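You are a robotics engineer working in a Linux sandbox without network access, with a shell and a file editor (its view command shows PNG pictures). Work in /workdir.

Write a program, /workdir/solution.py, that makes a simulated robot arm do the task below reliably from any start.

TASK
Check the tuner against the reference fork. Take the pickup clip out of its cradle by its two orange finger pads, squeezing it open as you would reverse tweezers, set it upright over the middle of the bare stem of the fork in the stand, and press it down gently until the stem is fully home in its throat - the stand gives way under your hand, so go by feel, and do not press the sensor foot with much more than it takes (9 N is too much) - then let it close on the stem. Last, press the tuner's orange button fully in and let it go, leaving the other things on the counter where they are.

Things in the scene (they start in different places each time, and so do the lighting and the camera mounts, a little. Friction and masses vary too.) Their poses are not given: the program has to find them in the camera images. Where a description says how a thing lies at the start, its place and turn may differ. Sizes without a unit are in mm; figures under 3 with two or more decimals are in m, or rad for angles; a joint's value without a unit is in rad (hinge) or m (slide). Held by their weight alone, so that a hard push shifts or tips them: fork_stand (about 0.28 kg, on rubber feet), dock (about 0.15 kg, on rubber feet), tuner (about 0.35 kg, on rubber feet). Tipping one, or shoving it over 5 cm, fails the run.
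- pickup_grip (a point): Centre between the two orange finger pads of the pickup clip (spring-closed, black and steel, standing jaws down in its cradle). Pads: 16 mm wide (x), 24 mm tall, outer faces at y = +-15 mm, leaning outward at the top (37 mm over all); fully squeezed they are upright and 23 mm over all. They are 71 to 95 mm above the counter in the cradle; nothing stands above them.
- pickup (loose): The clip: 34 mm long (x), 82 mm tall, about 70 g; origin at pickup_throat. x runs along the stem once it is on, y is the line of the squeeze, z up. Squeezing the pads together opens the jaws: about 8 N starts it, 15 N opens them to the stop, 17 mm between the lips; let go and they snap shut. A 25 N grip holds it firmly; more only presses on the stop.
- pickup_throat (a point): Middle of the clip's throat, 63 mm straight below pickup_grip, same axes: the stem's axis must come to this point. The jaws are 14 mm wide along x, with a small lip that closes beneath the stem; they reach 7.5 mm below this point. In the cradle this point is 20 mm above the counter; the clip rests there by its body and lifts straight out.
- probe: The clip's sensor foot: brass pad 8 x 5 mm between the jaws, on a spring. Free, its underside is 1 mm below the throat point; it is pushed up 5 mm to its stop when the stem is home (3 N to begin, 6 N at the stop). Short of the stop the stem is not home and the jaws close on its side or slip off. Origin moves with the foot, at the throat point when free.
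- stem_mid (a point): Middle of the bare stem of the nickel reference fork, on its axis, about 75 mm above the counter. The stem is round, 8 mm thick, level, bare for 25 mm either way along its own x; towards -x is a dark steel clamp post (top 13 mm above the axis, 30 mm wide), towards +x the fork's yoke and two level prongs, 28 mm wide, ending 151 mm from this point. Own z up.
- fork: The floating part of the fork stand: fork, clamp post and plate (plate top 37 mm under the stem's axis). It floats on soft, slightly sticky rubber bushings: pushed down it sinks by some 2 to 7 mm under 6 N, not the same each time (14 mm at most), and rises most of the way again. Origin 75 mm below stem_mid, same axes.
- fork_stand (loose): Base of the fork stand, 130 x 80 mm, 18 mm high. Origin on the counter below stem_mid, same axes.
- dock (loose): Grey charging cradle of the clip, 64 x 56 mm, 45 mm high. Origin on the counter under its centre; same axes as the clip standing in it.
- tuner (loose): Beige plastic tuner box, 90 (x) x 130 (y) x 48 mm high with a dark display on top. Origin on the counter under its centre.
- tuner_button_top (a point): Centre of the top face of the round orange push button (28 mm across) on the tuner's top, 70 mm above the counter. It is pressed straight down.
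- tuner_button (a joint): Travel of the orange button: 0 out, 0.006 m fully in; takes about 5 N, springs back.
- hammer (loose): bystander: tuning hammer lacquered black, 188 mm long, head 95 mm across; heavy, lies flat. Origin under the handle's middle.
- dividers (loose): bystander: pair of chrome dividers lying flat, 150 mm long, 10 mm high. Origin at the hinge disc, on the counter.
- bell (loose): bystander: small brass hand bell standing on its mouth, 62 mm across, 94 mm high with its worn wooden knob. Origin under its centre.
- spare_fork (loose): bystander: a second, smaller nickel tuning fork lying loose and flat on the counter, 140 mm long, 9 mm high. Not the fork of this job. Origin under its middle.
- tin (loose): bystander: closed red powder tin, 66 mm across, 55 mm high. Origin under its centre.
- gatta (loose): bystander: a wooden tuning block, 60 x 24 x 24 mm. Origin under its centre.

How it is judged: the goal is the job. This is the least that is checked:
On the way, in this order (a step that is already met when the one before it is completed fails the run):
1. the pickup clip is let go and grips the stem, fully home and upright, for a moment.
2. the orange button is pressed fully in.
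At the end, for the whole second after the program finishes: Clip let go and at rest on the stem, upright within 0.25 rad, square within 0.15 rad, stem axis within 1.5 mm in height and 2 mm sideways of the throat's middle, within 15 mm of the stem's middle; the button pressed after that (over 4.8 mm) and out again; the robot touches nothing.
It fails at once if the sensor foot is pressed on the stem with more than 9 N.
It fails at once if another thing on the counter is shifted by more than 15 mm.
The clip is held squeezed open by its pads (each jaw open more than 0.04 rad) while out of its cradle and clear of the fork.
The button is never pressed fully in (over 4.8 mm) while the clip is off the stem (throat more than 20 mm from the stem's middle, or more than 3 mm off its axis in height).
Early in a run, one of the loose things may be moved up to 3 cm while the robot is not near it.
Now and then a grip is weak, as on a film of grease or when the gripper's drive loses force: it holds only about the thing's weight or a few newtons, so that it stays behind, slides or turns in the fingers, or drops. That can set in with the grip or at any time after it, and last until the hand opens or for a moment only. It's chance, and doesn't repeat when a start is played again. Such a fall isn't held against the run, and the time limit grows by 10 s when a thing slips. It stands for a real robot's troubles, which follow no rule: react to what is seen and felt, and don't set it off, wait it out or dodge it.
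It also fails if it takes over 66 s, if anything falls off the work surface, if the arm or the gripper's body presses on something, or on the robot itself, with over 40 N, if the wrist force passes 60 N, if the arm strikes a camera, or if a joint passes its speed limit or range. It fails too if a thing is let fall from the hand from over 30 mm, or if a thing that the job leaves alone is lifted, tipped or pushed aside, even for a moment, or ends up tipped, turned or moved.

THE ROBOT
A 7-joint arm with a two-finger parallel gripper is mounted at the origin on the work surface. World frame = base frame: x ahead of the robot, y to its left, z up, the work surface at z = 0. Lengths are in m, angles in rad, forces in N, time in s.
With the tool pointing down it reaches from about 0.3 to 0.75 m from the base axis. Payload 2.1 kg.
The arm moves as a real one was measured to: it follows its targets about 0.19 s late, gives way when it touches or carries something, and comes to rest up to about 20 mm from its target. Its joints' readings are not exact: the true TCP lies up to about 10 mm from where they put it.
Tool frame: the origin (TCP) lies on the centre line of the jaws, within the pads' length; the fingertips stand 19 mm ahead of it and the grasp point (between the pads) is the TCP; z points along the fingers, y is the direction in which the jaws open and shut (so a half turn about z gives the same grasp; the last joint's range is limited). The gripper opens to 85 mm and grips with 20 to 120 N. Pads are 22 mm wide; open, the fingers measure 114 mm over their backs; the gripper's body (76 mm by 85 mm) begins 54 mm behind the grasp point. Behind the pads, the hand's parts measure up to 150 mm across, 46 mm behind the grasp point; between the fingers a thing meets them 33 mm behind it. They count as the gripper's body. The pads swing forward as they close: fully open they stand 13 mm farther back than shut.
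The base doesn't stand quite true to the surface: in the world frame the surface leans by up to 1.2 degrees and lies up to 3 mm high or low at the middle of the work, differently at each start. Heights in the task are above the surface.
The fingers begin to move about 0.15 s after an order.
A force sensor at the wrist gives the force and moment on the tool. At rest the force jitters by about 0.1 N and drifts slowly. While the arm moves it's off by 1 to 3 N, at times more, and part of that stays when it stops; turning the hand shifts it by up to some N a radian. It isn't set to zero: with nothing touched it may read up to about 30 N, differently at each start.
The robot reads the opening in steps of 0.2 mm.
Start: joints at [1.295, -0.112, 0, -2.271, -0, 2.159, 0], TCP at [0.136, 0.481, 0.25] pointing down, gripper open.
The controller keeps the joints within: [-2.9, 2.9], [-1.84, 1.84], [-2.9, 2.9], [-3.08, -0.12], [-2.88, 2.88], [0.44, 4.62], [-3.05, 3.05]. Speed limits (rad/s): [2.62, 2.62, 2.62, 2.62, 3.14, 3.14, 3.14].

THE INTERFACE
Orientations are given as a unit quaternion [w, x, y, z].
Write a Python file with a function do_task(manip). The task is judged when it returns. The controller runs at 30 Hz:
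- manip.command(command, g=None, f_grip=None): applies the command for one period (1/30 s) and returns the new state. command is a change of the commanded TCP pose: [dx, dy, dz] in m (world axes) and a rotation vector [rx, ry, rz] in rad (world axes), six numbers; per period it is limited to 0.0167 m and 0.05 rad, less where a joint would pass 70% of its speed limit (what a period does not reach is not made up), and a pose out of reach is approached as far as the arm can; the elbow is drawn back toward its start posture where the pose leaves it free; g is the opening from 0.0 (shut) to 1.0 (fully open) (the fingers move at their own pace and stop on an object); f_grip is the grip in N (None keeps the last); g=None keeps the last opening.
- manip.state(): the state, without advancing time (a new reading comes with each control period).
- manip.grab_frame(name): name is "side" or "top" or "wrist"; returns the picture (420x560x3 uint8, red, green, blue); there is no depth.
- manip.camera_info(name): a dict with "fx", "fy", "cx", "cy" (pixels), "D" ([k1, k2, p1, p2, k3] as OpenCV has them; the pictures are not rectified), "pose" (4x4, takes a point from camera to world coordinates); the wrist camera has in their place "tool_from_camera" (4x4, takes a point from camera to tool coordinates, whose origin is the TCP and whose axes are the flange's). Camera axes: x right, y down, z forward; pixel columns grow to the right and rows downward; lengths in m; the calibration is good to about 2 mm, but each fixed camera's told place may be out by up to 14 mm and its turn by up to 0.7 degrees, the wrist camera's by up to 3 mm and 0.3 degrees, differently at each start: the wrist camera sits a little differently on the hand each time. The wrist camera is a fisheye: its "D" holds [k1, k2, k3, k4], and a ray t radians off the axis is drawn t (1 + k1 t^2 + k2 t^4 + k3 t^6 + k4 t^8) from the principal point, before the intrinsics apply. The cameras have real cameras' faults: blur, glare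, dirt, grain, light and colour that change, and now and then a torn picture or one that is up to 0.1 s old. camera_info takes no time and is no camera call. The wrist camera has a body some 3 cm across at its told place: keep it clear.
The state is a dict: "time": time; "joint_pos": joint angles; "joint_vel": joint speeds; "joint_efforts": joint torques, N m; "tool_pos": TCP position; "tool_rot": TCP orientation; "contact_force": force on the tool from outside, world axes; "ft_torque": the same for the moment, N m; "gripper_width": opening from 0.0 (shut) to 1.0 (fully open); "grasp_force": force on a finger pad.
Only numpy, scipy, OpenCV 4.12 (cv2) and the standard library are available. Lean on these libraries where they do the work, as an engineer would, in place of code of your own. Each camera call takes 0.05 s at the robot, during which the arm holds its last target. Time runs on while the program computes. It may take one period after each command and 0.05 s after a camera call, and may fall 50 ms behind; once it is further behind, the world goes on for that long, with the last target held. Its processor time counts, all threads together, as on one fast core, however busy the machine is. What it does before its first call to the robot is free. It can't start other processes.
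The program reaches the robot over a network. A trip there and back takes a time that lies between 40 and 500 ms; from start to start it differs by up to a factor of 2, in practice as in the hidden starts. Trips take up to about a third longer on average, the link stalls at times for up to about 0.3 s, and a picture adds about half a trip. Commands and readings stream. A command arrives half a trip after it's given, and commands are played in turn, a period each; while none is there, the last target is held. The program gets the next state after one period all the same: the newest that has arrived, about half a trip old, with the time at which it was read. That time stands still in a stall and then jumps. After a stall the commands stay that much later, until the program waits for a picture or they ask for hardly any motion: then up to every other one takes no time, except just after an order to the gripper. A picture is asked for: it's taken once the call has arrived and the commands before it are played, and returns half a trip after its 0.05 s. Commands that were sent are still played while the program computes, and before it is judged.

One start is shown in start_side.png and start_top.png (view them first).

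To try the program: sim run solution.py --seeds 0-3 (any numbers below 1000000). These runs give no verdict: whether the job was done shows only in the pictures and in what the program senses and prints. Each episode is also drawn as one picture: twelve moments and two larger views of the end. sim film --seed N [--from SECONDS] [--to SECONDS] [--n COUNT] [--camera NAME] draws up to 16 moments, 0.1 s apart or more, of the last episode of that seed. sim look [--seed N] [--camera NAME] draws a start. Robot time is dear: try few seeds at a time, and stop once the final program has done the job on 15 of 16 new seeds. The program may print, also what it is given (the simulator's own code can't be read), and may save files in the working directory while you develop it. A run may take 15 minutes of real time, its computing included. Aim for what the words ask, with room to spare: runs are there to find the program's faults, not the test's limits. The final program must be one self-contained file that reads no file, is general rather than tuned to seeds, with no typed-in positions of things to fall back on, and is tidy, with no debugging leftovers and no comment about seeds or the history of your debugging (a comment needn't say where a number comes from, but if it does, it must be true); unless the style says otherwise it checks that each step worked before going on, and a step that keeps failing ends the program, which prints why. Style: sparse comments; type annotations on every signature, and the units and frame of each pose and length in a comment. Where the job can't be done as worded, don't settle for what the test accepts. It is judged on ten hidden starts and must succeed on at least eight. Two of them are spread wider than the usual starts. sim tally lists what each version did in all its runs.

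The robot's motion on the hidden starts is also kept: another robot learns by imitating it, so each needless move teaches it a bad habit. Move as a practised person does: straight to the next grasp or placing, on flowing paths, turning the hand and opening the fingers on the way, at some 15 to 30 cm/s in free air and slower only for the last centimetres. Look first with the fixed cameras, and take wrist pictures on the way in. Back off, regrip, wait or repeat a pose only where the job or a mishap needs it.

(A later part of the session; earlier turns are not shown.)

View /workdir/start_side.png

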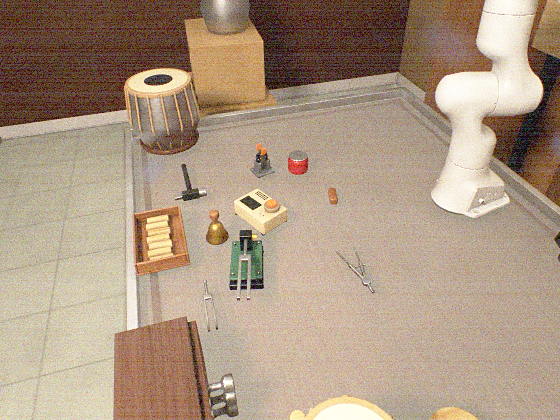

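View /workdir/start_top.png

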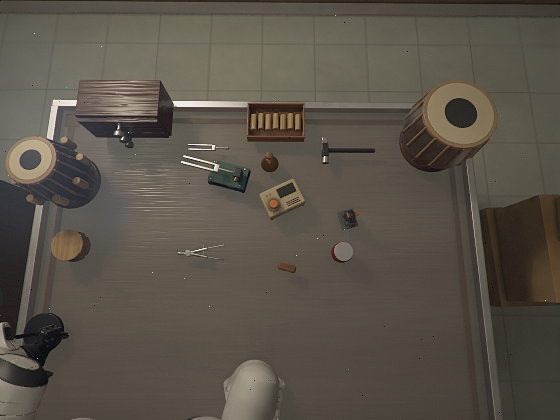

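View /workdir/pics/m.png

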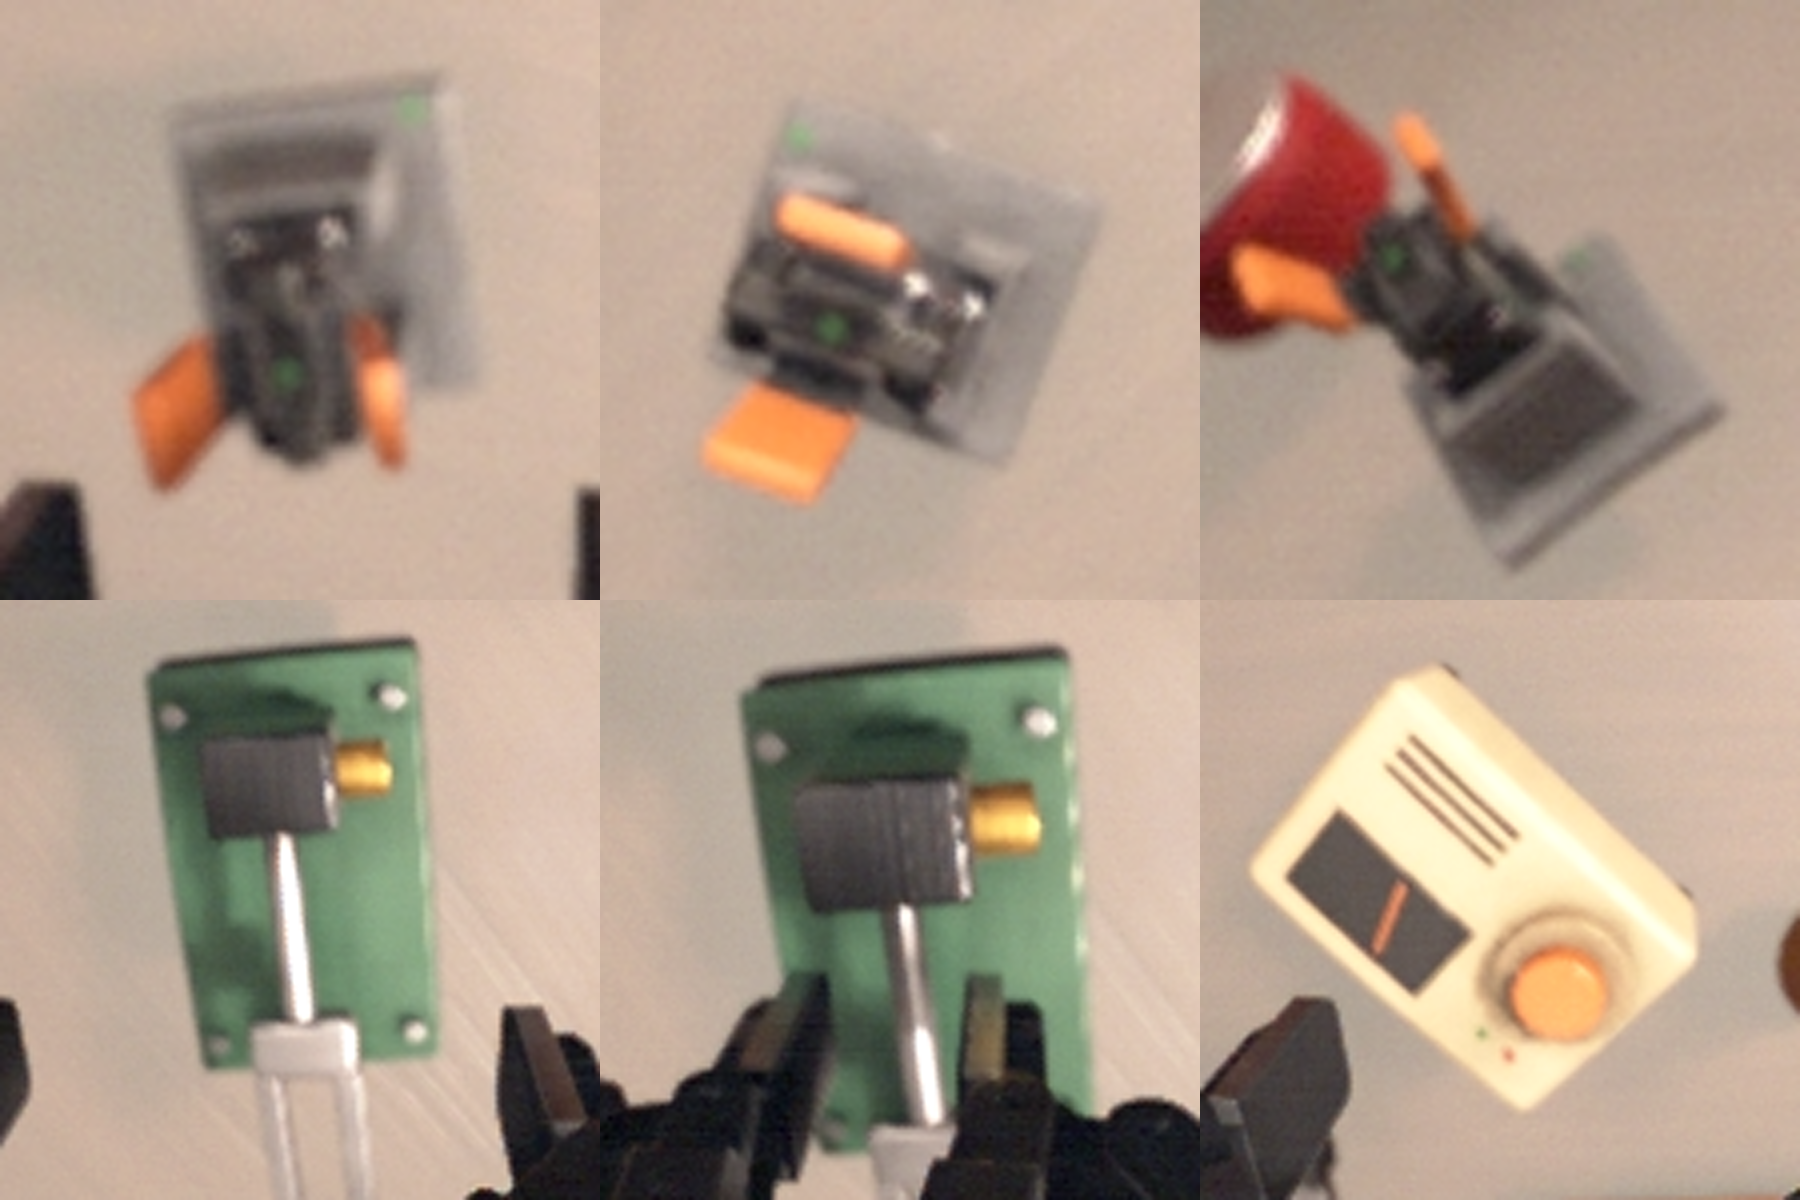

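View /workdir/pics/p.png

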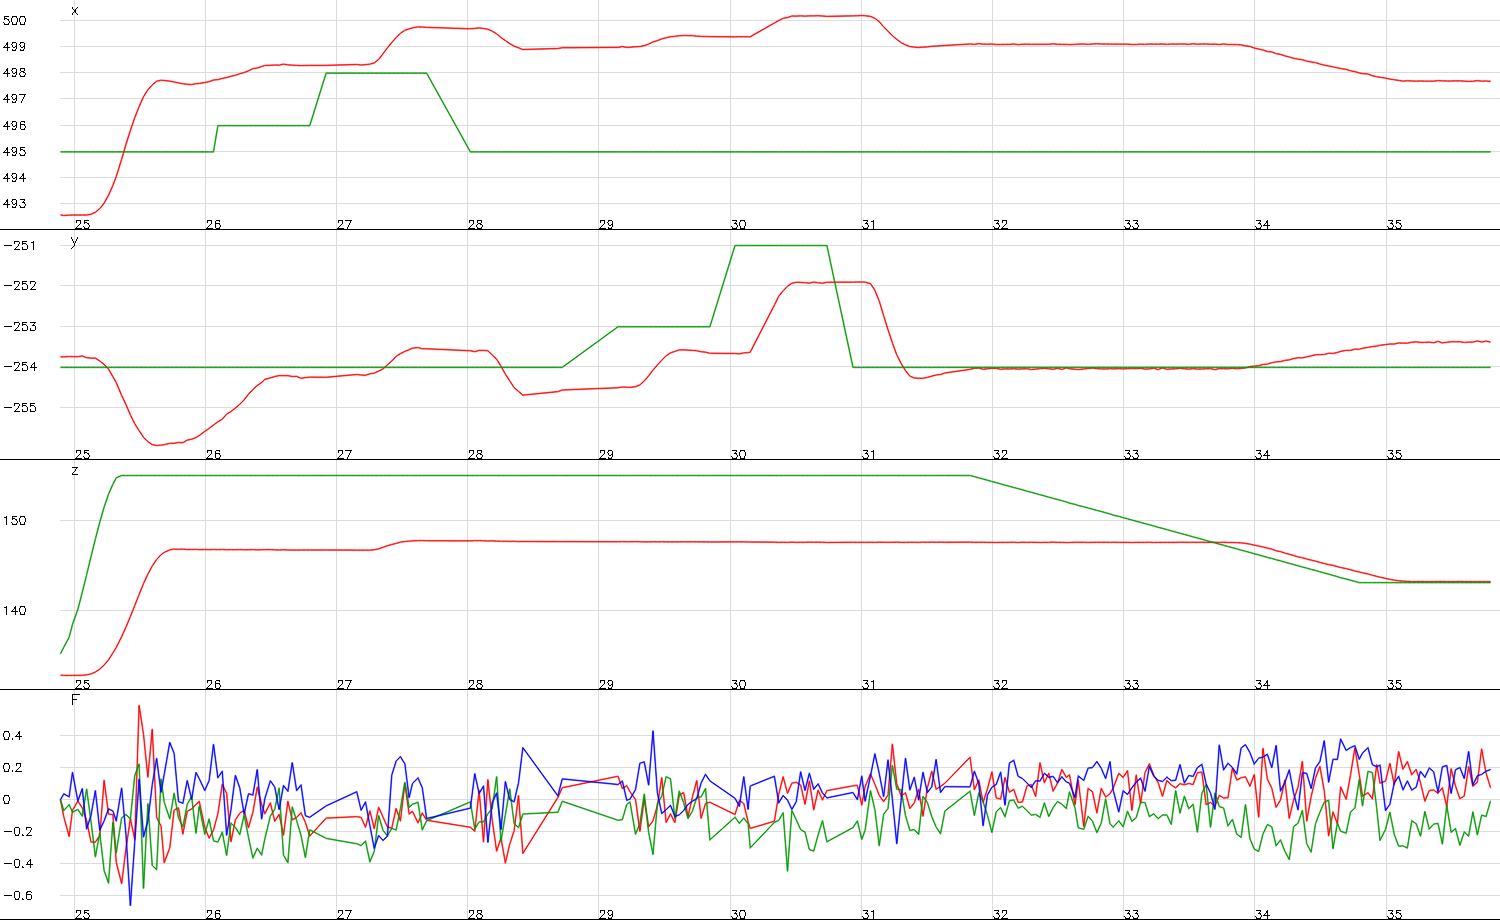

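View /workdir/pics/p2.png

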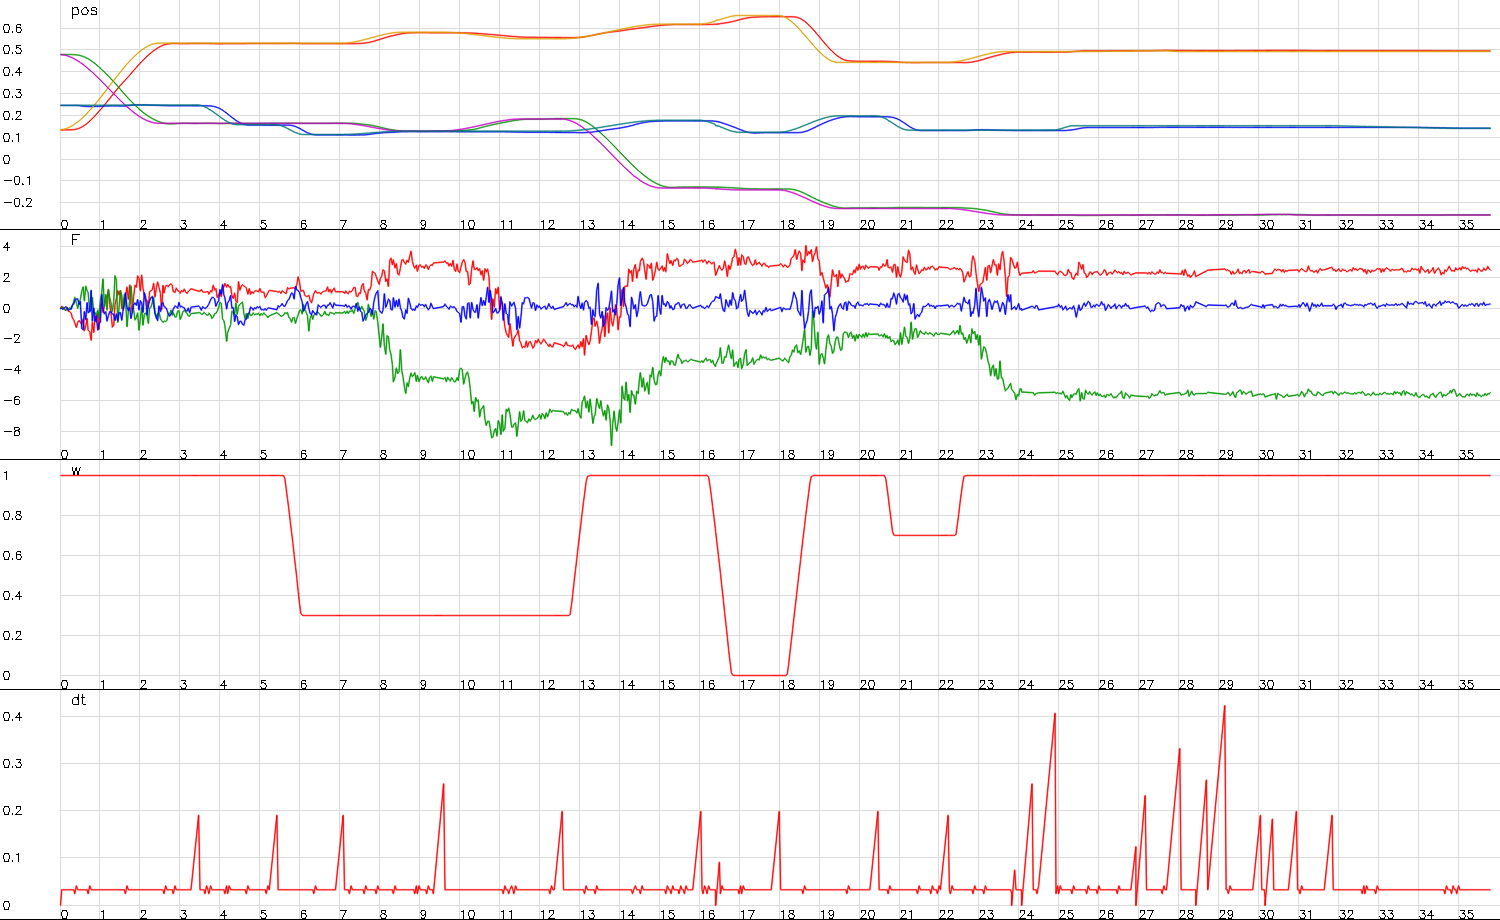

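```bash
cd /workdir; cat > geo.py <<'E'
import pickle,numpy as np,cv2
from scipy.spatial.transform import Rotation as Rot
def Rq(q): return Rot.from_quat(np.r_[q[1:],q[0]])
def T_of(s):
    T=np.eye(4);T[:3,:3]=Rq(s['tool_rot']).as_matrix();T[:3,3]=s['tool_pos'];return T
def K_of(i): return np.array([[i['fx'],0,i['cx']],[0,i['fy'],i['cy']],[0,0,1]])
def proj(i,T,P):
    c=(P-T[:3,3])@T[:3,:3]
    return cv2.fisheye.projectPoints(c.reshape(-1,1,3),np.zeros(3),np.zeros(3),K_of(i),i['D'])[0].reshape(*P.shape[:-1],2)
def ray(i,T,uv):
    n=cv2.fisheye.undistortPoints(np.array(uv,float).reshape(-1,1,2),K_of(i),i['D']).reshape(2);r=T[:3,:3]@np.r_[n,1];return T[:3,3],r/np.linalg.norm(r)
def tri(rays):
    A=sum(np.eye(3)-np.outer(r,r) for o,r in rays);b=sum((np.eye(3)-np.outer(r,r))@o for o,r in rays);p=np.linalg.solve(A,b)
    return p,[round(np.linalg.norm(np.cross(p-o,r))*1e3,1) for o,r in rays]
def ortho(i,T,im,c,yaw,z,xr,yr,s=4):
    x,y=np.meshgrid(np.arange(xr[0]*s,xr[1]*s)/s*1e-3,-np.arange(yr[0]*s,yr[1]*s)/s*1e-3)
    P=np.stack([c[0]+x*np.cos(yaw)-y*np.sin(yaw),c[1]+x*np.sin(yaw)+y*np.cos(yaw),x*0+z],-1)
    o=cv2.remap(im[...,::-1].copy(),proj(i,T,P).astype(np.float32),None,cv2.INTER_CUBIC)
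    for a in range(-200,200,10):
        for b in range(-200,200,10): cv2.circle(o,((a-xr[0])*s,(b-yr[0])*s),2 if a==0 or b==0 else 1,(255,0,255),-1)
    return o
E
cat > t3.py <<'E'
from geo import *
d=pickle.load(open('data/ex1.pkl','rb'));i=d['info']
fr={f[0]:(f[1],T_of(f[3])@i['tool_from_camera']) for f in d['fr']}
print(tri([ray(i,fr['c2'][1],(190+286/6-.5,175+372/6-.5)),ray(i,fr['c3'][1],(190+232/6-.5,130+326/6-.5)),ray(i,fr['t2'][1],(110+193/6-.5,257/6-.5))]))
rows=[]
for n in ('f2','f4','f5'):
    rows.append(np.hstack([ortho(i,fr[n][1],fr[n][0],(.537,.169),np.radians(57),z,xr,(-50,50)) for z,xr in ((.038,(-80,80)),(.077,(-70,160)),(.088,(-70,0)))]))
cv2.imwrite('pics/m.png',np.vstack(rows))
rows=[]
for n in ('c1','c2','c3','t2'):
    rows.append(np.vstack([ortho(i,fr[n][1],fr[n][0],(.445,-.224),np.radians(28),z,(-45,45),(-45,45),5) for z in (.006,.045,.095)]))
cv2.imwrite('pics/m2.png',np.hstack(rows))
E
python3 t3.py
```

View /workdir/pics/m.png

View /workdir/pics/m2.png

```text
(array([ 0.44385041, -0.23367178,  0.07917186]), [np.float64(2.8), np.float64(1.5), np.float64(3.8)])
```

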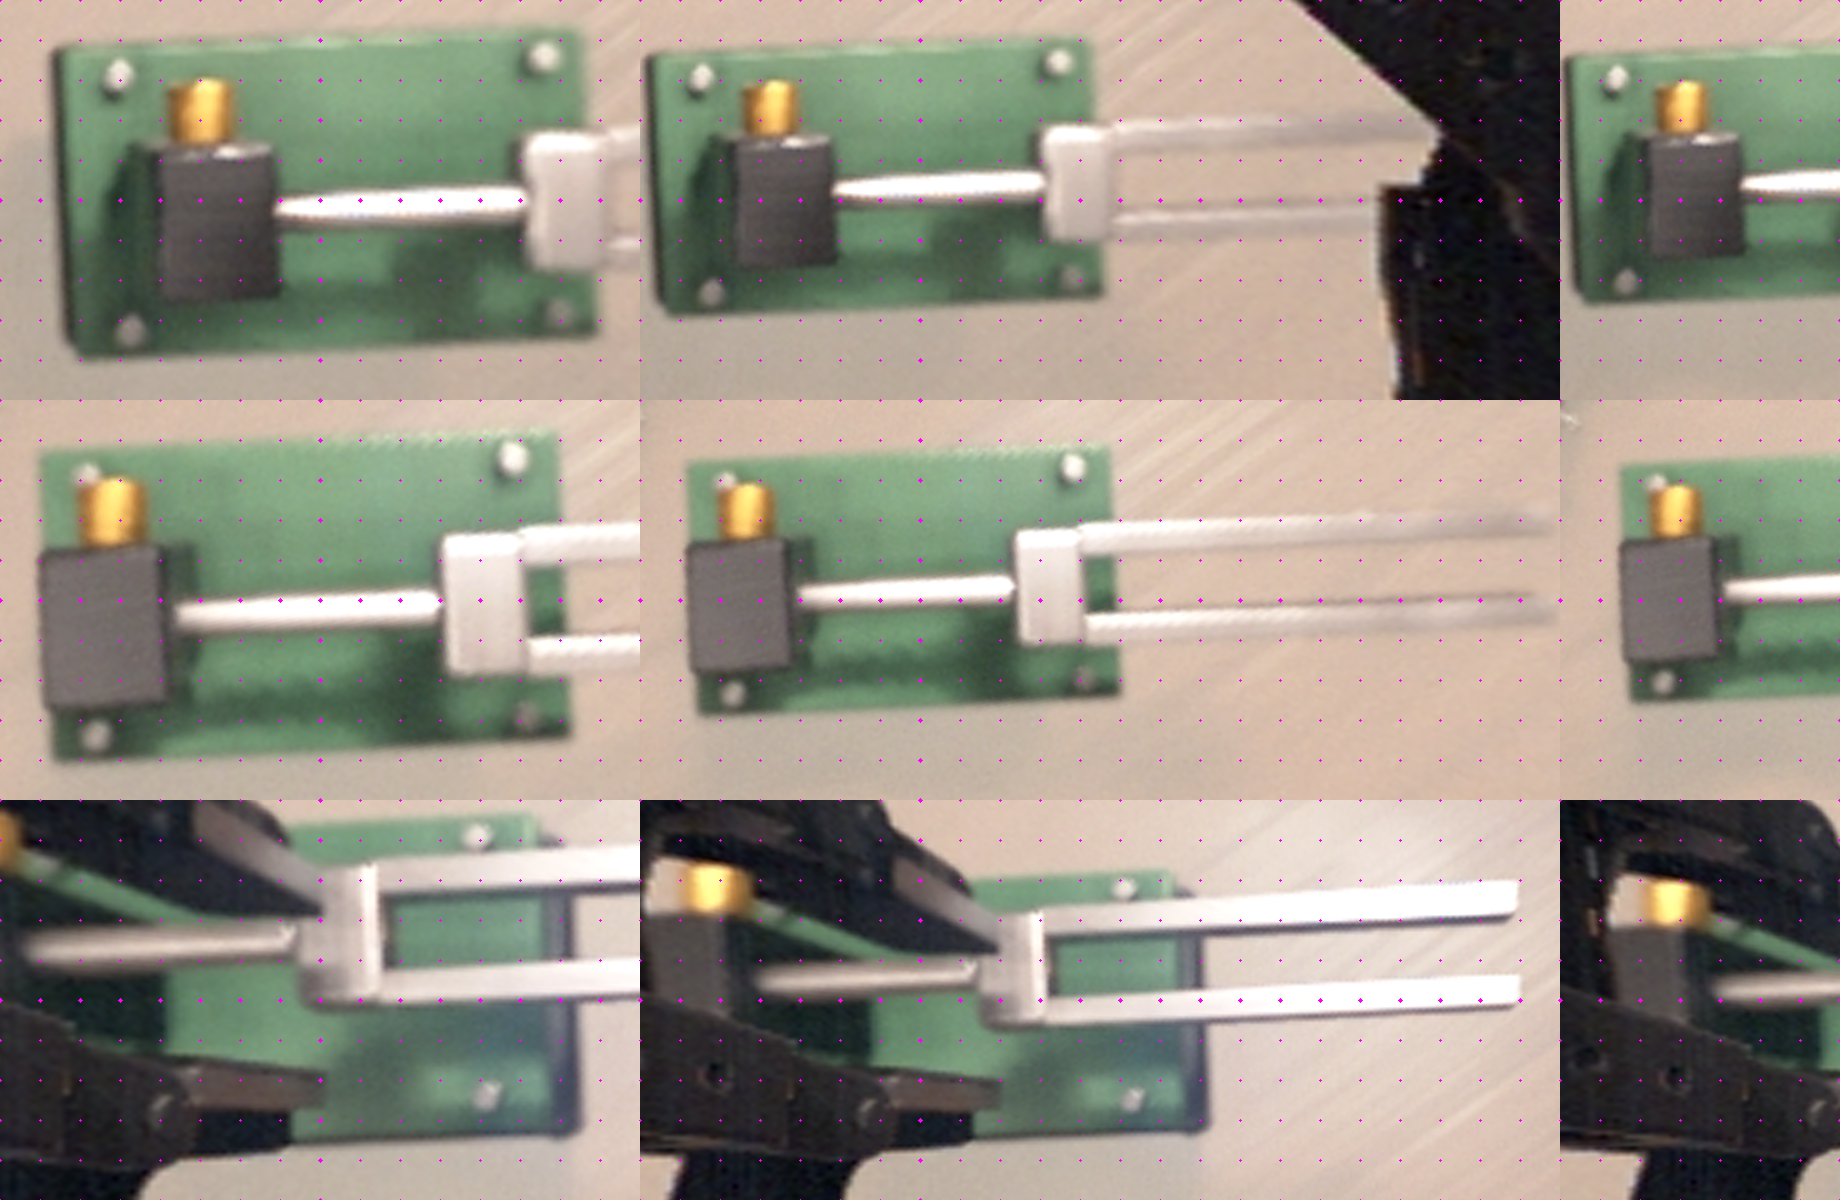

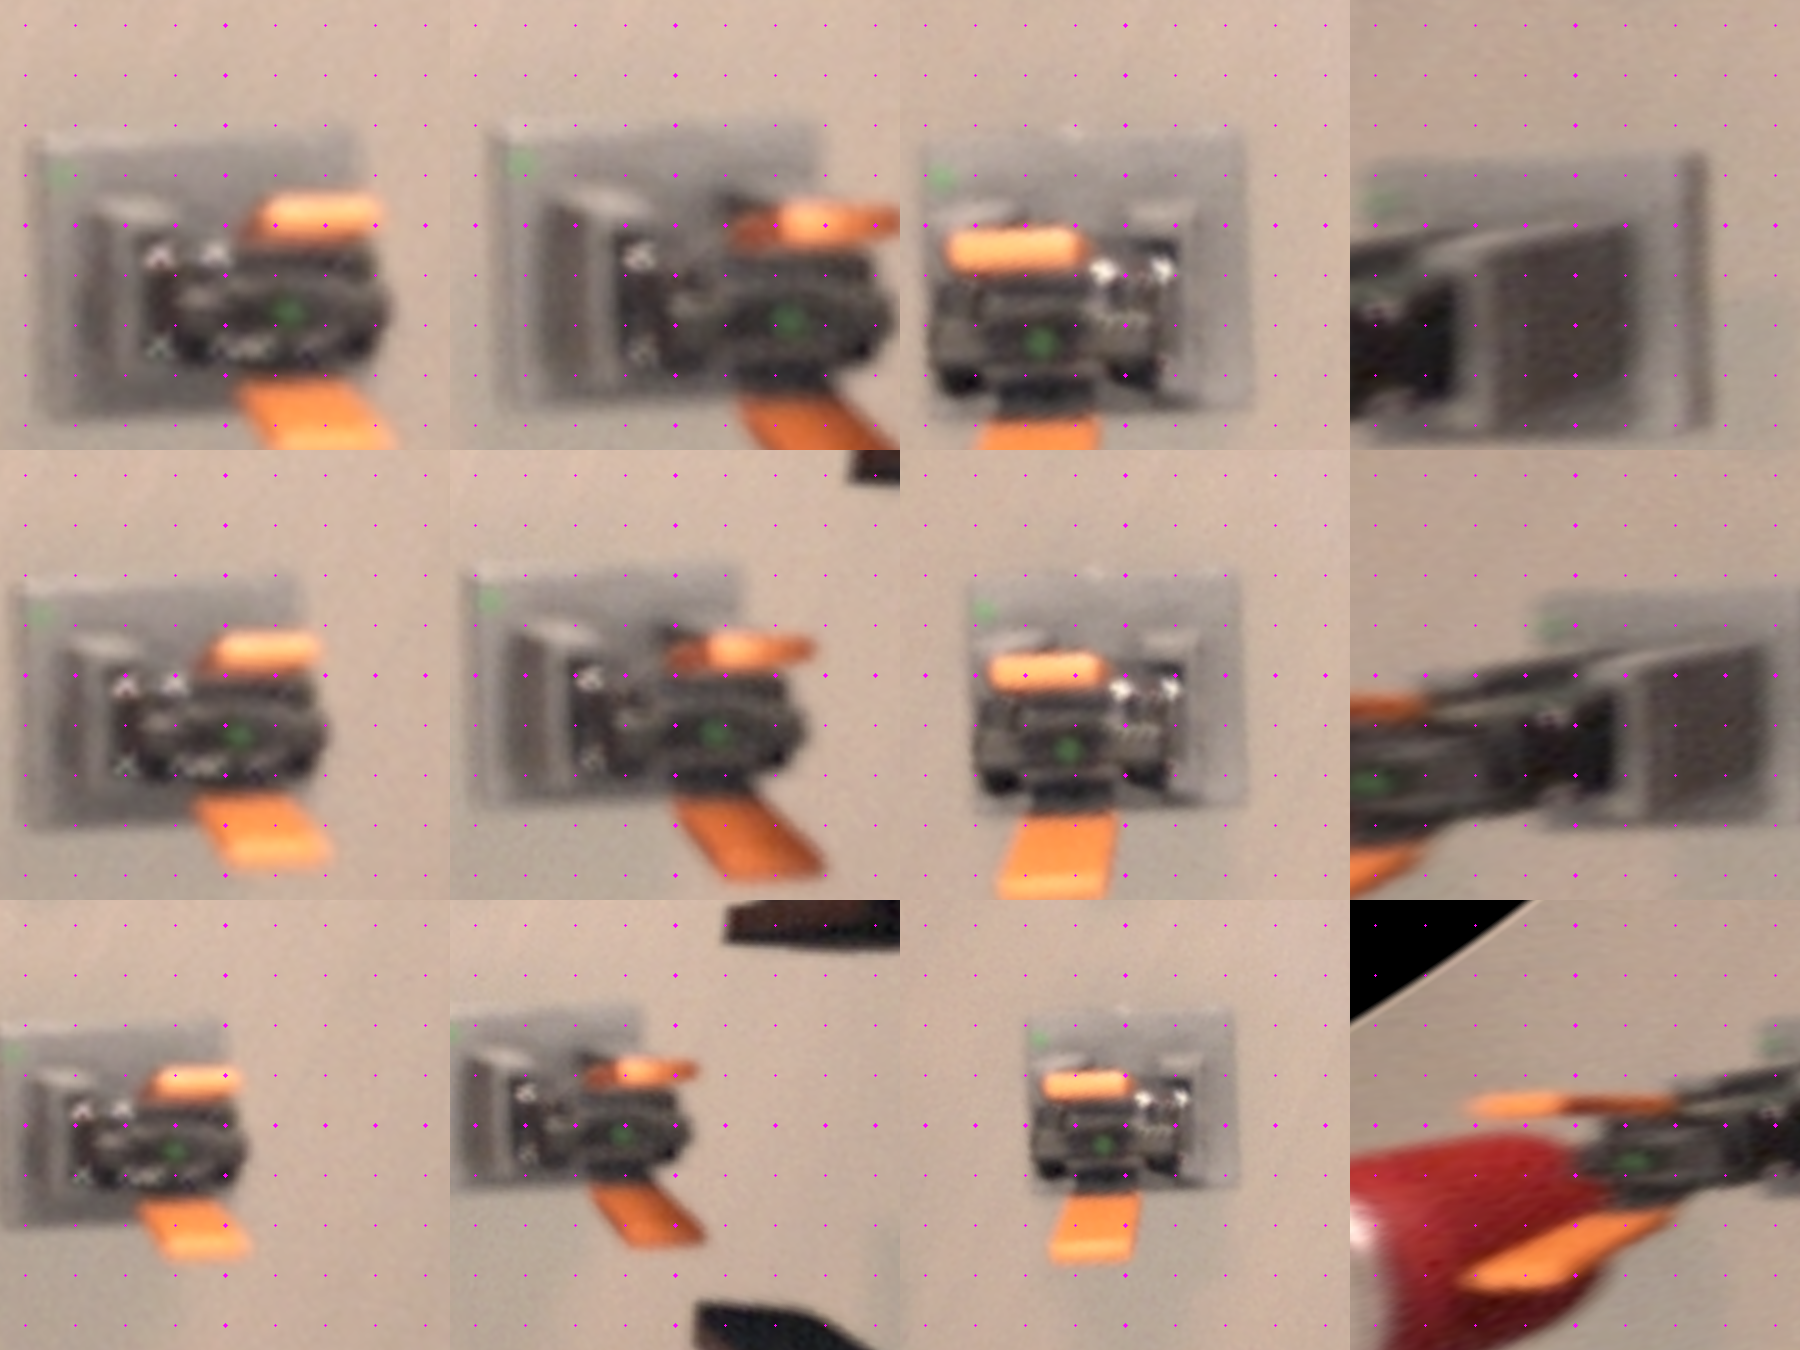

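```bash
cd /workdir; cat > vis.py <<'E'
from __future__ import annotations

from dataclasses import dataclass
from itertools import product
from typing import Any, Callable, Sequence

import cv2
import numpy as np
from scipy.spatial.transform import Rotation

# Lengths are in m, angles in rad, forces in N and times in s, unless marked mm or px.
# A pose is a 4x4 matrix from the thing's own frame to the world frame, unless noted.
Array = np.ndarray
cv2.setNumThreads(1)

# ---------------------------------------------------------------- geometry

def pose_of(position: Sequence[float], yaw: float = 0.0) -> Array:
    pose = np.eye(4)
    pose[:3, :3] = Rotation.from_euler("z", yaw).as_matrix()
    pose[:3, 3] = position
    return pose


def apply(pose: Array, points: Array) -> Array:
    return points @ pose[:3, :3].T + pose[:3, 3]


def yaw_of(pose: Array) -> float:
    return float(np.arctan2(pose[1, 0], pose[0, 0]))


def unit(vectors: Array) -> Array:
    return vectors / np.maximum(np.linalg.norm(vectors, axis=-1, keepdims=True), 1e-12)

# ---------------------------------------------------------------- models

COUNTER, GREEN, STEEL, DARK, BLACK, GREY, ORANGE, BEIGE, BRASS, HIDDEN = range(10)
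RGB = np.array([(150, 145, 140), (62, 112, 78), (185, 182, 180), (62, 61, 62), (40, 39, 39),
                (100, 99, 100), (225, 120, 58), (215, 198, 148), (190, 140, 55), (40, 39, 39)], np.float32)
# From log RGB to brightness, red-green and yellow-blue; colour counts for more than brightness.
OPPONENT = np.array([(1 / 3, 1 / 3, 1 / 3), (1.8, -1.8, 0), (0.5, 0.5, -1)], np.float32)
BLACK_LEVEL = 20.0


def features(rgb: Array) -> Array:
    return np.log(rgb.astype(np.float32) + BLACK_LEVEL) @ OPPONENT.T


LOOKS = features(RGB)


@dataclass
class Part:
    """A convex piece of a thing. A model lists its parts from the lowest to the highest."""
    corners: Array  # m, in the thing's frame
    material: int
    weight: float = 1.0  # how far its outline is trusted


Model = list[Part]
Span = tuple[float, float]


def box(x: Span, y: Span, z: Span, material: int, weight: float = 1.0) -> Part:
    """Spans in mm, in the thing's frame."""
    return Part(np.array(list(product(x, y, z))) / 1000, material, weight)


def rod(axis: int, span: Span, centre: Span, radius: float, material: int, weight: float = 1.0) -> Part:
    """A cylinder along one axis of the thing's frame, centred on the other two; mm."""
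    turn = np.linspace(0, 2 * np.pi, 16, endpoint=False)
    ring = np.c_[np.cos(turn), np.sin(turn)] * radius + centre
    return Part(np.vstack([np.insert(ring, axis, end, axis=1) for end in span]) / 1000, material, weight)


def moved(model: Model, pose: Array) -> Model:
    return [Part(apply(pose, part.corners), part.material, part.weight) for part in model]


def pads(low: float, high: float) -> Model:
    """The finger pads about pickup_grip, from their outer faces' |y| at the bottom and top, mm."""
    return [Part(np.array([(x, side * (y - depth), z) for x in (-8, 8) for depth in (0, 4)
                           for y, z in ((low, -12), (high, 12))]) / 1000, ORANGE) for side in (-1, 1)]


# Origin at stem_mid.
FORK = [box((-65, 65), (-40, 40), (-72, -57), BLACK, 0.0),
        box((-62, 62), (-37, 37), (-43, -37), GREEN),
        rod(0, (-26, 26), (0, 0), 4, STEEL),
        box((40, 151), (-14, -8), (-4, 4), STEEL, 0.5),
        box((40, 151), (8, 14), (-4, 4), STEEL, 0.5),
        box((26, 42), (-14, 14), (-4.5, 4.5), STEEL),
        rod(1, (15, 28), (-39, 0), 6, BRASS, 0.3),
        box((-51, -27), (-15, 15), (-37, 13), DARK)]
# Origin at pickup_grip.
CRADLE = [box((-32, 32), (-28, 28), (-83, -77), GREY, 0.5),
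          box((-21, 21), (-16, 16), (-77, -38), GREY, 0.0)]
CLIP_BODY = [box((-17, 17), (-11, 11), (-38, -24), BLACK, 0.2),
             box((-12, 12), (-7, 7), (-24, -14), BLACK, 0.2)]
DOCKED_CLIP = CRADLE + CLIP_BODY + pads(14.5, 18.5)
# Origin at tuner_button_top.
BUTTON = [rod(2, (-23, -22), (0, 0), 30, BEIGE, 0.0),
          rod(2, (-8, 0), (0, 0), 14, ORANGE)]

# ---------------------------------------------------------------- vision

@dataclass
class View:
    image: Array
    info: dict[str, Any]
    camera: Array  # pose of the camera
    hand: Model  # parts of the robot in front of the scene, world frame

    def sample(self, points: Array) -> Array:
        """RGB seen at a 2-D grid of world points."""
        local = apply(np.linalg.inv(self.camera), points.reshape(-1, 3))
        info = self.info
        matrix = np.array([(info["fx"], 0, info["cx"]), (0, info["fy"], info["cy"]), (0, 0, 1)])
        lens = cv2.fisheye if "tool_from_camera" in info else cv2
        pixels = lens.projectPoints(local[:, None], np.zeros(3), np.zeros(3), matrix, np.asarray(info["D"], float))[0]
        pixels = pixels.reshape(*points.shape[:2], 2).astype(np.float32)
        return cv2.remap(self.image, pixels, None, cv2.INTER_LINEAR, borderMode=cv2.BORDER_REPLICATE)

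    def flatten(self, points: Array, height: float) -> Array:
        """World x, y at which the lines of sight to world points cross a level plane."""
        eye = self.camera[:3, 3]
        rays = points - eye
        return eye[:2] + rays[..., :2] * (height - eye[2]) / np.minimum(rays[..., 2:], -1e-3)

    def paint(self, model: Model, centre: Array, reach: float, cell: float) -> Array:
        """Index of the part seen in each cell of a level square about a world point; -1 for none."""
        half = round(reach / cell)
        labels = np.full((2 * half + 1, 2 * half + 1), -1, np.int16)
        for index, part in enumerate(model):
            outline = (self.flatten(part.corners, centre[2]) - centre[:2]) / cell + half
            cv2.fillConvexPoly(labels, cv2.convexHull(np.int32(outline * 16)), index, shift=4)
        return labels


def match(view: View, model: Model, centre: Array, reach: Span, size: float, yaws: Array, cell: float) -> tuple[Array, Array]:
    """Likeness to the model over a level grid about a world point, for each yaw; and the grid."""
    half = round(size / cell)
    axes = [np.arange(-round(r / cell) - half, round(r / cell) + half + 1) * cell for r in reach]
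    grid = centre + np.stack(np.meshgrid(*axes, [0.0]), axis=-1)[:, :, 0]
    seen = cv2.GaussianBlur(features(view.sample(grid)), (0, 0), 0.8)
    looks = LOOKS[[part.material for part in model] + [COUNTER]]
    scores = []
    for yaw in yaws:
        labels = view.paint(moved(model, pose_of(centre, yaw)), centre, 3 * half * cell / 3, cell / 3)
        template = cv2.resize(looks[labels], (2 * half + 1,) * 2, interpolation=cv2.INTER_AREA)
        scores.append(cv2.matchTemplate(seen, cv2.GaussianBlur(template, (0, 0), 0.8), cv2.TM_CCOEFF_NORMED))
    return np.array(scores), grid[half:-half, half:-half]


@dataclass
class Edges:
    points: Array  # world frame, on the outline of the model
    normals: Array  # world frame, outward and across the line of sight
    offsets: Array  # m along the normal to the edge in the picture
    pixel: Array  # m per px at each point
    weights: Array
    found: Array
    parts: Array


def find_edges(view: View, model: Model, pose: Array, search: float) -> Edges:
    """Looks up to `search` px to either side of the model's outline for the contrast expected there."""
    eye, centre = view.camera[:3, 3], pose[:3, 3]
    placed = moved(model, pose)
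    pixel = np.linalg.norm(centre - eye) / view.info["fx"]
    points, along, owner = [], [], []
    for index, part in enumerate(placed):
        if part.weight > 0:
            hull = cv2.convexHull(np.float32(view.flatten(part.corners, centre[2])), returnPoints=False)
            start = part.corners[hull[:, 0]]
            sides = np.roll(start, -1, axis=0) - start
            counts = np.round(np.linalg.norm(np.cross(sides, unit(start - eye)), axis=1) / (2 * pixel)).astype(int)
            side = np.repeat(np.arange(len(start)), counts)
            share = (np.arange(len(side)) - (np.cumsum(counts) - counts)[side] + 0.5) / counts[side]
            points.append(start[side] + sides[side] * share[:, None])
            along.append(unit(sides)[side])
            owner.append(np.full(len(side), index))
    points, along, owner = np.vstack(points), np.vstack(along), np.concatenate(owner)
    normals = unit(np.cross(points - eye, along))
    pixels = np.linalg.norm(points - eye, axis=1) / view.info["fx"]
    across = normals * pixels[:, None]

    scene = placed + view.hand
    cell = pixel / 3
    reach = np.abs(view.flatten(points, centre[2]) - centre[:2]).max() + 8 * pixel
    labels = view.paint(scene, centre, reach, cell)

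    def label_at(shift: float) -> Array:
        cells = np.round((view.flatten(points + shift * across, centre[2]) - centre[:2]) / cell).astype(int)
        cells = np.clip(cells + len(labels) // 2, 0, len(labels) - 1)
        return labels[cells[:, 1], cells[:, 0]]

    materials = np.array([part.material for part in scene] + [COUNTER])
    inner, outer = materials[owner], materials[label_at(1.5)]
    keep = (label_at(-1.0) == owner) & (outer != inner) & (outer != HIDDEN) & ((label_at(1.5) < owner) | (inner == ORANGE))
    points, along, normals, pixels, across, owner = (a[keep] for a in (points, along, normals, pixels, across, owner))
    if not keep.any():
        return Edges(points, normals, pixels, pixels, pixels, keep[keep], owner)
    contrast = LOOKS[outer[keep]] - LOOKS[inner[keep]]

    steps = np.arange(-search - 2, search + 2.1, 0.5)
    probes = points[:, None] + steps[None, :, None] * across[:, None]
    profile = sum(view.sample(probes + (s * pixels[:, None] * along)[:, None]).astype(np.float32) for s in (-0.7, 0.7)) / 2
    profile = cv2.GaussianBlur(profile, (7, 1), 1.2) + BLACK_LEVEL
    rise = (profile[:, 4:] - profile[:, :-4]) / profile.mean(axis=1, keepdims=True)
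    response = np.einsum("nsc,nc->ns", rise @ OPPONENT.T, unit(contrast))
    steps = steps[2:-2]
    middle = response[:, 1:-1]
    peaks = (middle >= response[:, :-2]) & (middle > response[:, 2:])
    best = np.argmax(peaks * middle * np.exp(-0.5 * (steps[1:-1] / search) ** 2), axis=1) + 1
    rows = np.arange(len(best))
    before, top, after = (response[rows, best + k] for k in (-1, 0, 1))
    shift = 0.25 * (before - after) / np.minimum(before - 2 * top + after, -1e-6)
    found = peaks[rows, best - 1] & (top > 0.06 + 0.08 * np.linalg.norm(contrast, axis=1))
    weights = np.array([part.weight for part in model])[owner]
    return Edges(points, normals, (steps[best] + np.clip(shift, -0.5, 0.5)) * pixels, pixels, weights, found, owner)


def fit(views: Sequence[View], model: Model, start: Array, spread: Sequence[float],
        searches: Sequence[float] = (5, 4, 3, 2, 2)) -> tuple[Array, float]:
    """Pose that lays the model's outline on the pictures, and the share of the outline confirmed.

    `spread` is how far `start` may be out along and about its own axes.
    """
    pose = start.copy()
    change = np.zeros(6)
    prior = np.diag(1 / np.square(spread))
    axes = start[:3, :3]
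    for search in searches:
        seen = [find_edges(view, model, pose, search) for view in views]
        edges = Edges(*(np.concatenate([getattr(e, name) for e in seen]) for name in Edges.__annotations__))
        if edges.found.sum() < 6:
            return pose, 0.0
        rows = np.c_[edges.normals @ axes, np.cross(edges.points - pose[:3, 3], edges.normals) @ axes] / edges.pixel[:, None]
        wanted = edges.offsets / edges.pixel
        step = np.zeros(6)
        for scale in np.geomspace(search, search / 4, 4):
            trust = edges.weights * edges.found / (1 + ((wanted - rows @ step) / scale) ** 2)
            step = np.linalg.solve((rows.T * trust) @ rows + prior, (rows.T * trust) @ wanted - prior @ change)
        change += step
        pose[:3, :3] = axes @ Rotation.from_rotvec(change[3:]).as_matrix()
        pose[:3, 3] = start[:3, 3] + axes @ change[:3]
    agree = edges.found & (np.abs(wanted - rows @ step) < 1.0)
    return pose, float(np.average(agree, weights=edges.weights))
E
cat > dbg.py <<'E'
import numpy as np,cv2,pickle
from geo import T_of,K_of
def px(view,P):
    c=(P-view.camera[:3,3])@view.camera[:3,:3];i=view.info
    l=cv2.fisheye if 'tool_from_camera' in i else cv2
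    return l.projectPoints(c.reshape(-1,1,3),np.zeros(3),np.zeros(3),K_of(i),i['D'])[0].reshape(-1,2)
def overlay(V,view,model,pose,half=70,z=4,txt='',dc=(0,0)):
    e=V.find_edges(view,model,pose,2)
    c=(px(view,pose[None,:3,3])[0]+dc).round()
    im=cv2.getRectSubPix(np.uint8(view.image[...,::-1]),(2*half+1,)*2,tuple(c));im=cv2.resize(im,None,fx=z,fy=z,interpolation=cv2.INTER_CUBIC)
    f=lambda P:np.int32(((px(view,P)-c+half+.5)*z-.5).round())
    if len(e.points):
      for a,b,ok in zip(f(e.points),f(e.points+e.normals*e.offsets[:,None]),e.found):
        if ok: cv2.line(im,tuple(a),tuple(b),(0,255,255),1)
        cv2.circle(im,tuple(a),1,(255,0,255) if ok else (255,0,0),-1)
    cv2.putText(im,txt,(4,16),0,.5,(255,255,0),2)
    return im
def grid(ims,n,name='pics/m.png'):
    h=max(i.shape[0] for i in ims);w=max(i.shape[1] for i in ims)
    ims=[cv2.copyMakeBorder(i,0,h-i.shape[0],0,w-i.shape[1],0) for i in ims]
    ims=ims+[ims[0]*0]*(-len(ims)%n)
    cv2.imwrite(name,np.vstack([np.hstack(ims[r:r+n]) for r in range(0,len(ims),n)]))
E
cat > t4.py <<'E'
import vis as V,time
from dbg import *
from scipy.spatial.transform import Rotation as Rot
np.set_printoptions(precision=1,suppress=True)
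d=pickle.load(open('data/ex1.pkl','rb'));i=d['info']
W={f[0]:V.View(f[1],i,T_of(f[3])@i['tool_from_camera'],[]) for f in d['fr']}
ims=[]
for names,M,c,y,size in ((('f1','f2','f3','f4'),V.FORK,(.537,.169,.08),57,.08),(('c1','c2','c3'),V.DOCKED_CLIP,(.445,-.224,.088),28,.055),(('t1','t2'),V.BUTTON,(.66,-.139,.075),0,.022)):
  for n in names:
    t=time.time();ys=np.radians(y+np.arange(-20,21,5))
    s,g=V.match(W[n],M,np.array(c),(.04,.04),size,ys,.002);k=np.unravel_index(s.argmax(),s.shape);t1=time.time()
    p,q=V.fit([W[n]],M,V.pose_of(g[k[1:]],ys[k[0]]),(.02,.02,.015,.015,.015,.2))
    print(n,round(s.max(),2),g[k[1:]]*1e3,p[:3,3]*1e3,Rot.from_matrix(p[:3,:3]).as_euler('ZYX',degrees=True),round(q,2),round(t1-t,3),round(time.time()-t1,3))
    ims.append(overlay(V,W[n],M,p,*((75,4) if n[0]=='f' else (42,7)),n,(0,-20) if n in('c1','c2','f3') else (0,0)))
grid(ims,3)
E
python3 t4.py
```

View /workdir/pics/m.png

```text
f1 0.86 [539. 169.  80.] [535.3 168.3  88.1] [59.6  0.9 -1.6] 0.7 0.251 0.081
f2 0.76 [537. 171.  80.] [533.1 170.6  87.2] [59.5  0.6 -1.3] 0.62 0.261 0.093
f3 0.21 [535. 171.  80.] [532.  171.7  86.4] [59.5  0.7 -1.1] 0.44 0.216 0.051
f4 0.8 [535. 169.  80.] [533.3 169.   84.1] [59.3  1.8 -1.3] 0.69 0.162 0.068
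c1 0.9 [ 443. -234.   88.] [ 445.2 -233.9   82.8] [31.8  0.8 -0.7] 0.62 0.121 0.022
c2 0.57 [ 443. -232.   88.] [ 444.7 -230.9   83.3] [30.   0.7 -1.1] 0.57 0.127 0.027
c3 0.4 [ 445. -234.   88.] [ 442.3 -234.4   87.2] [30.9 -0.  -0.9] 0.6 0.125 0.026
t1 0.78 [ 662. -147.   75.] [ 654.1 -142.5   93.3] [-9.5 -0.   0. ] 1.0 0.077 0.01
t2 0.51 [ 656. -145.   75.] [ 659.6 -143.7   80.5] [-14.8  -0.    0.1] 0.62 0.078 0.012
```

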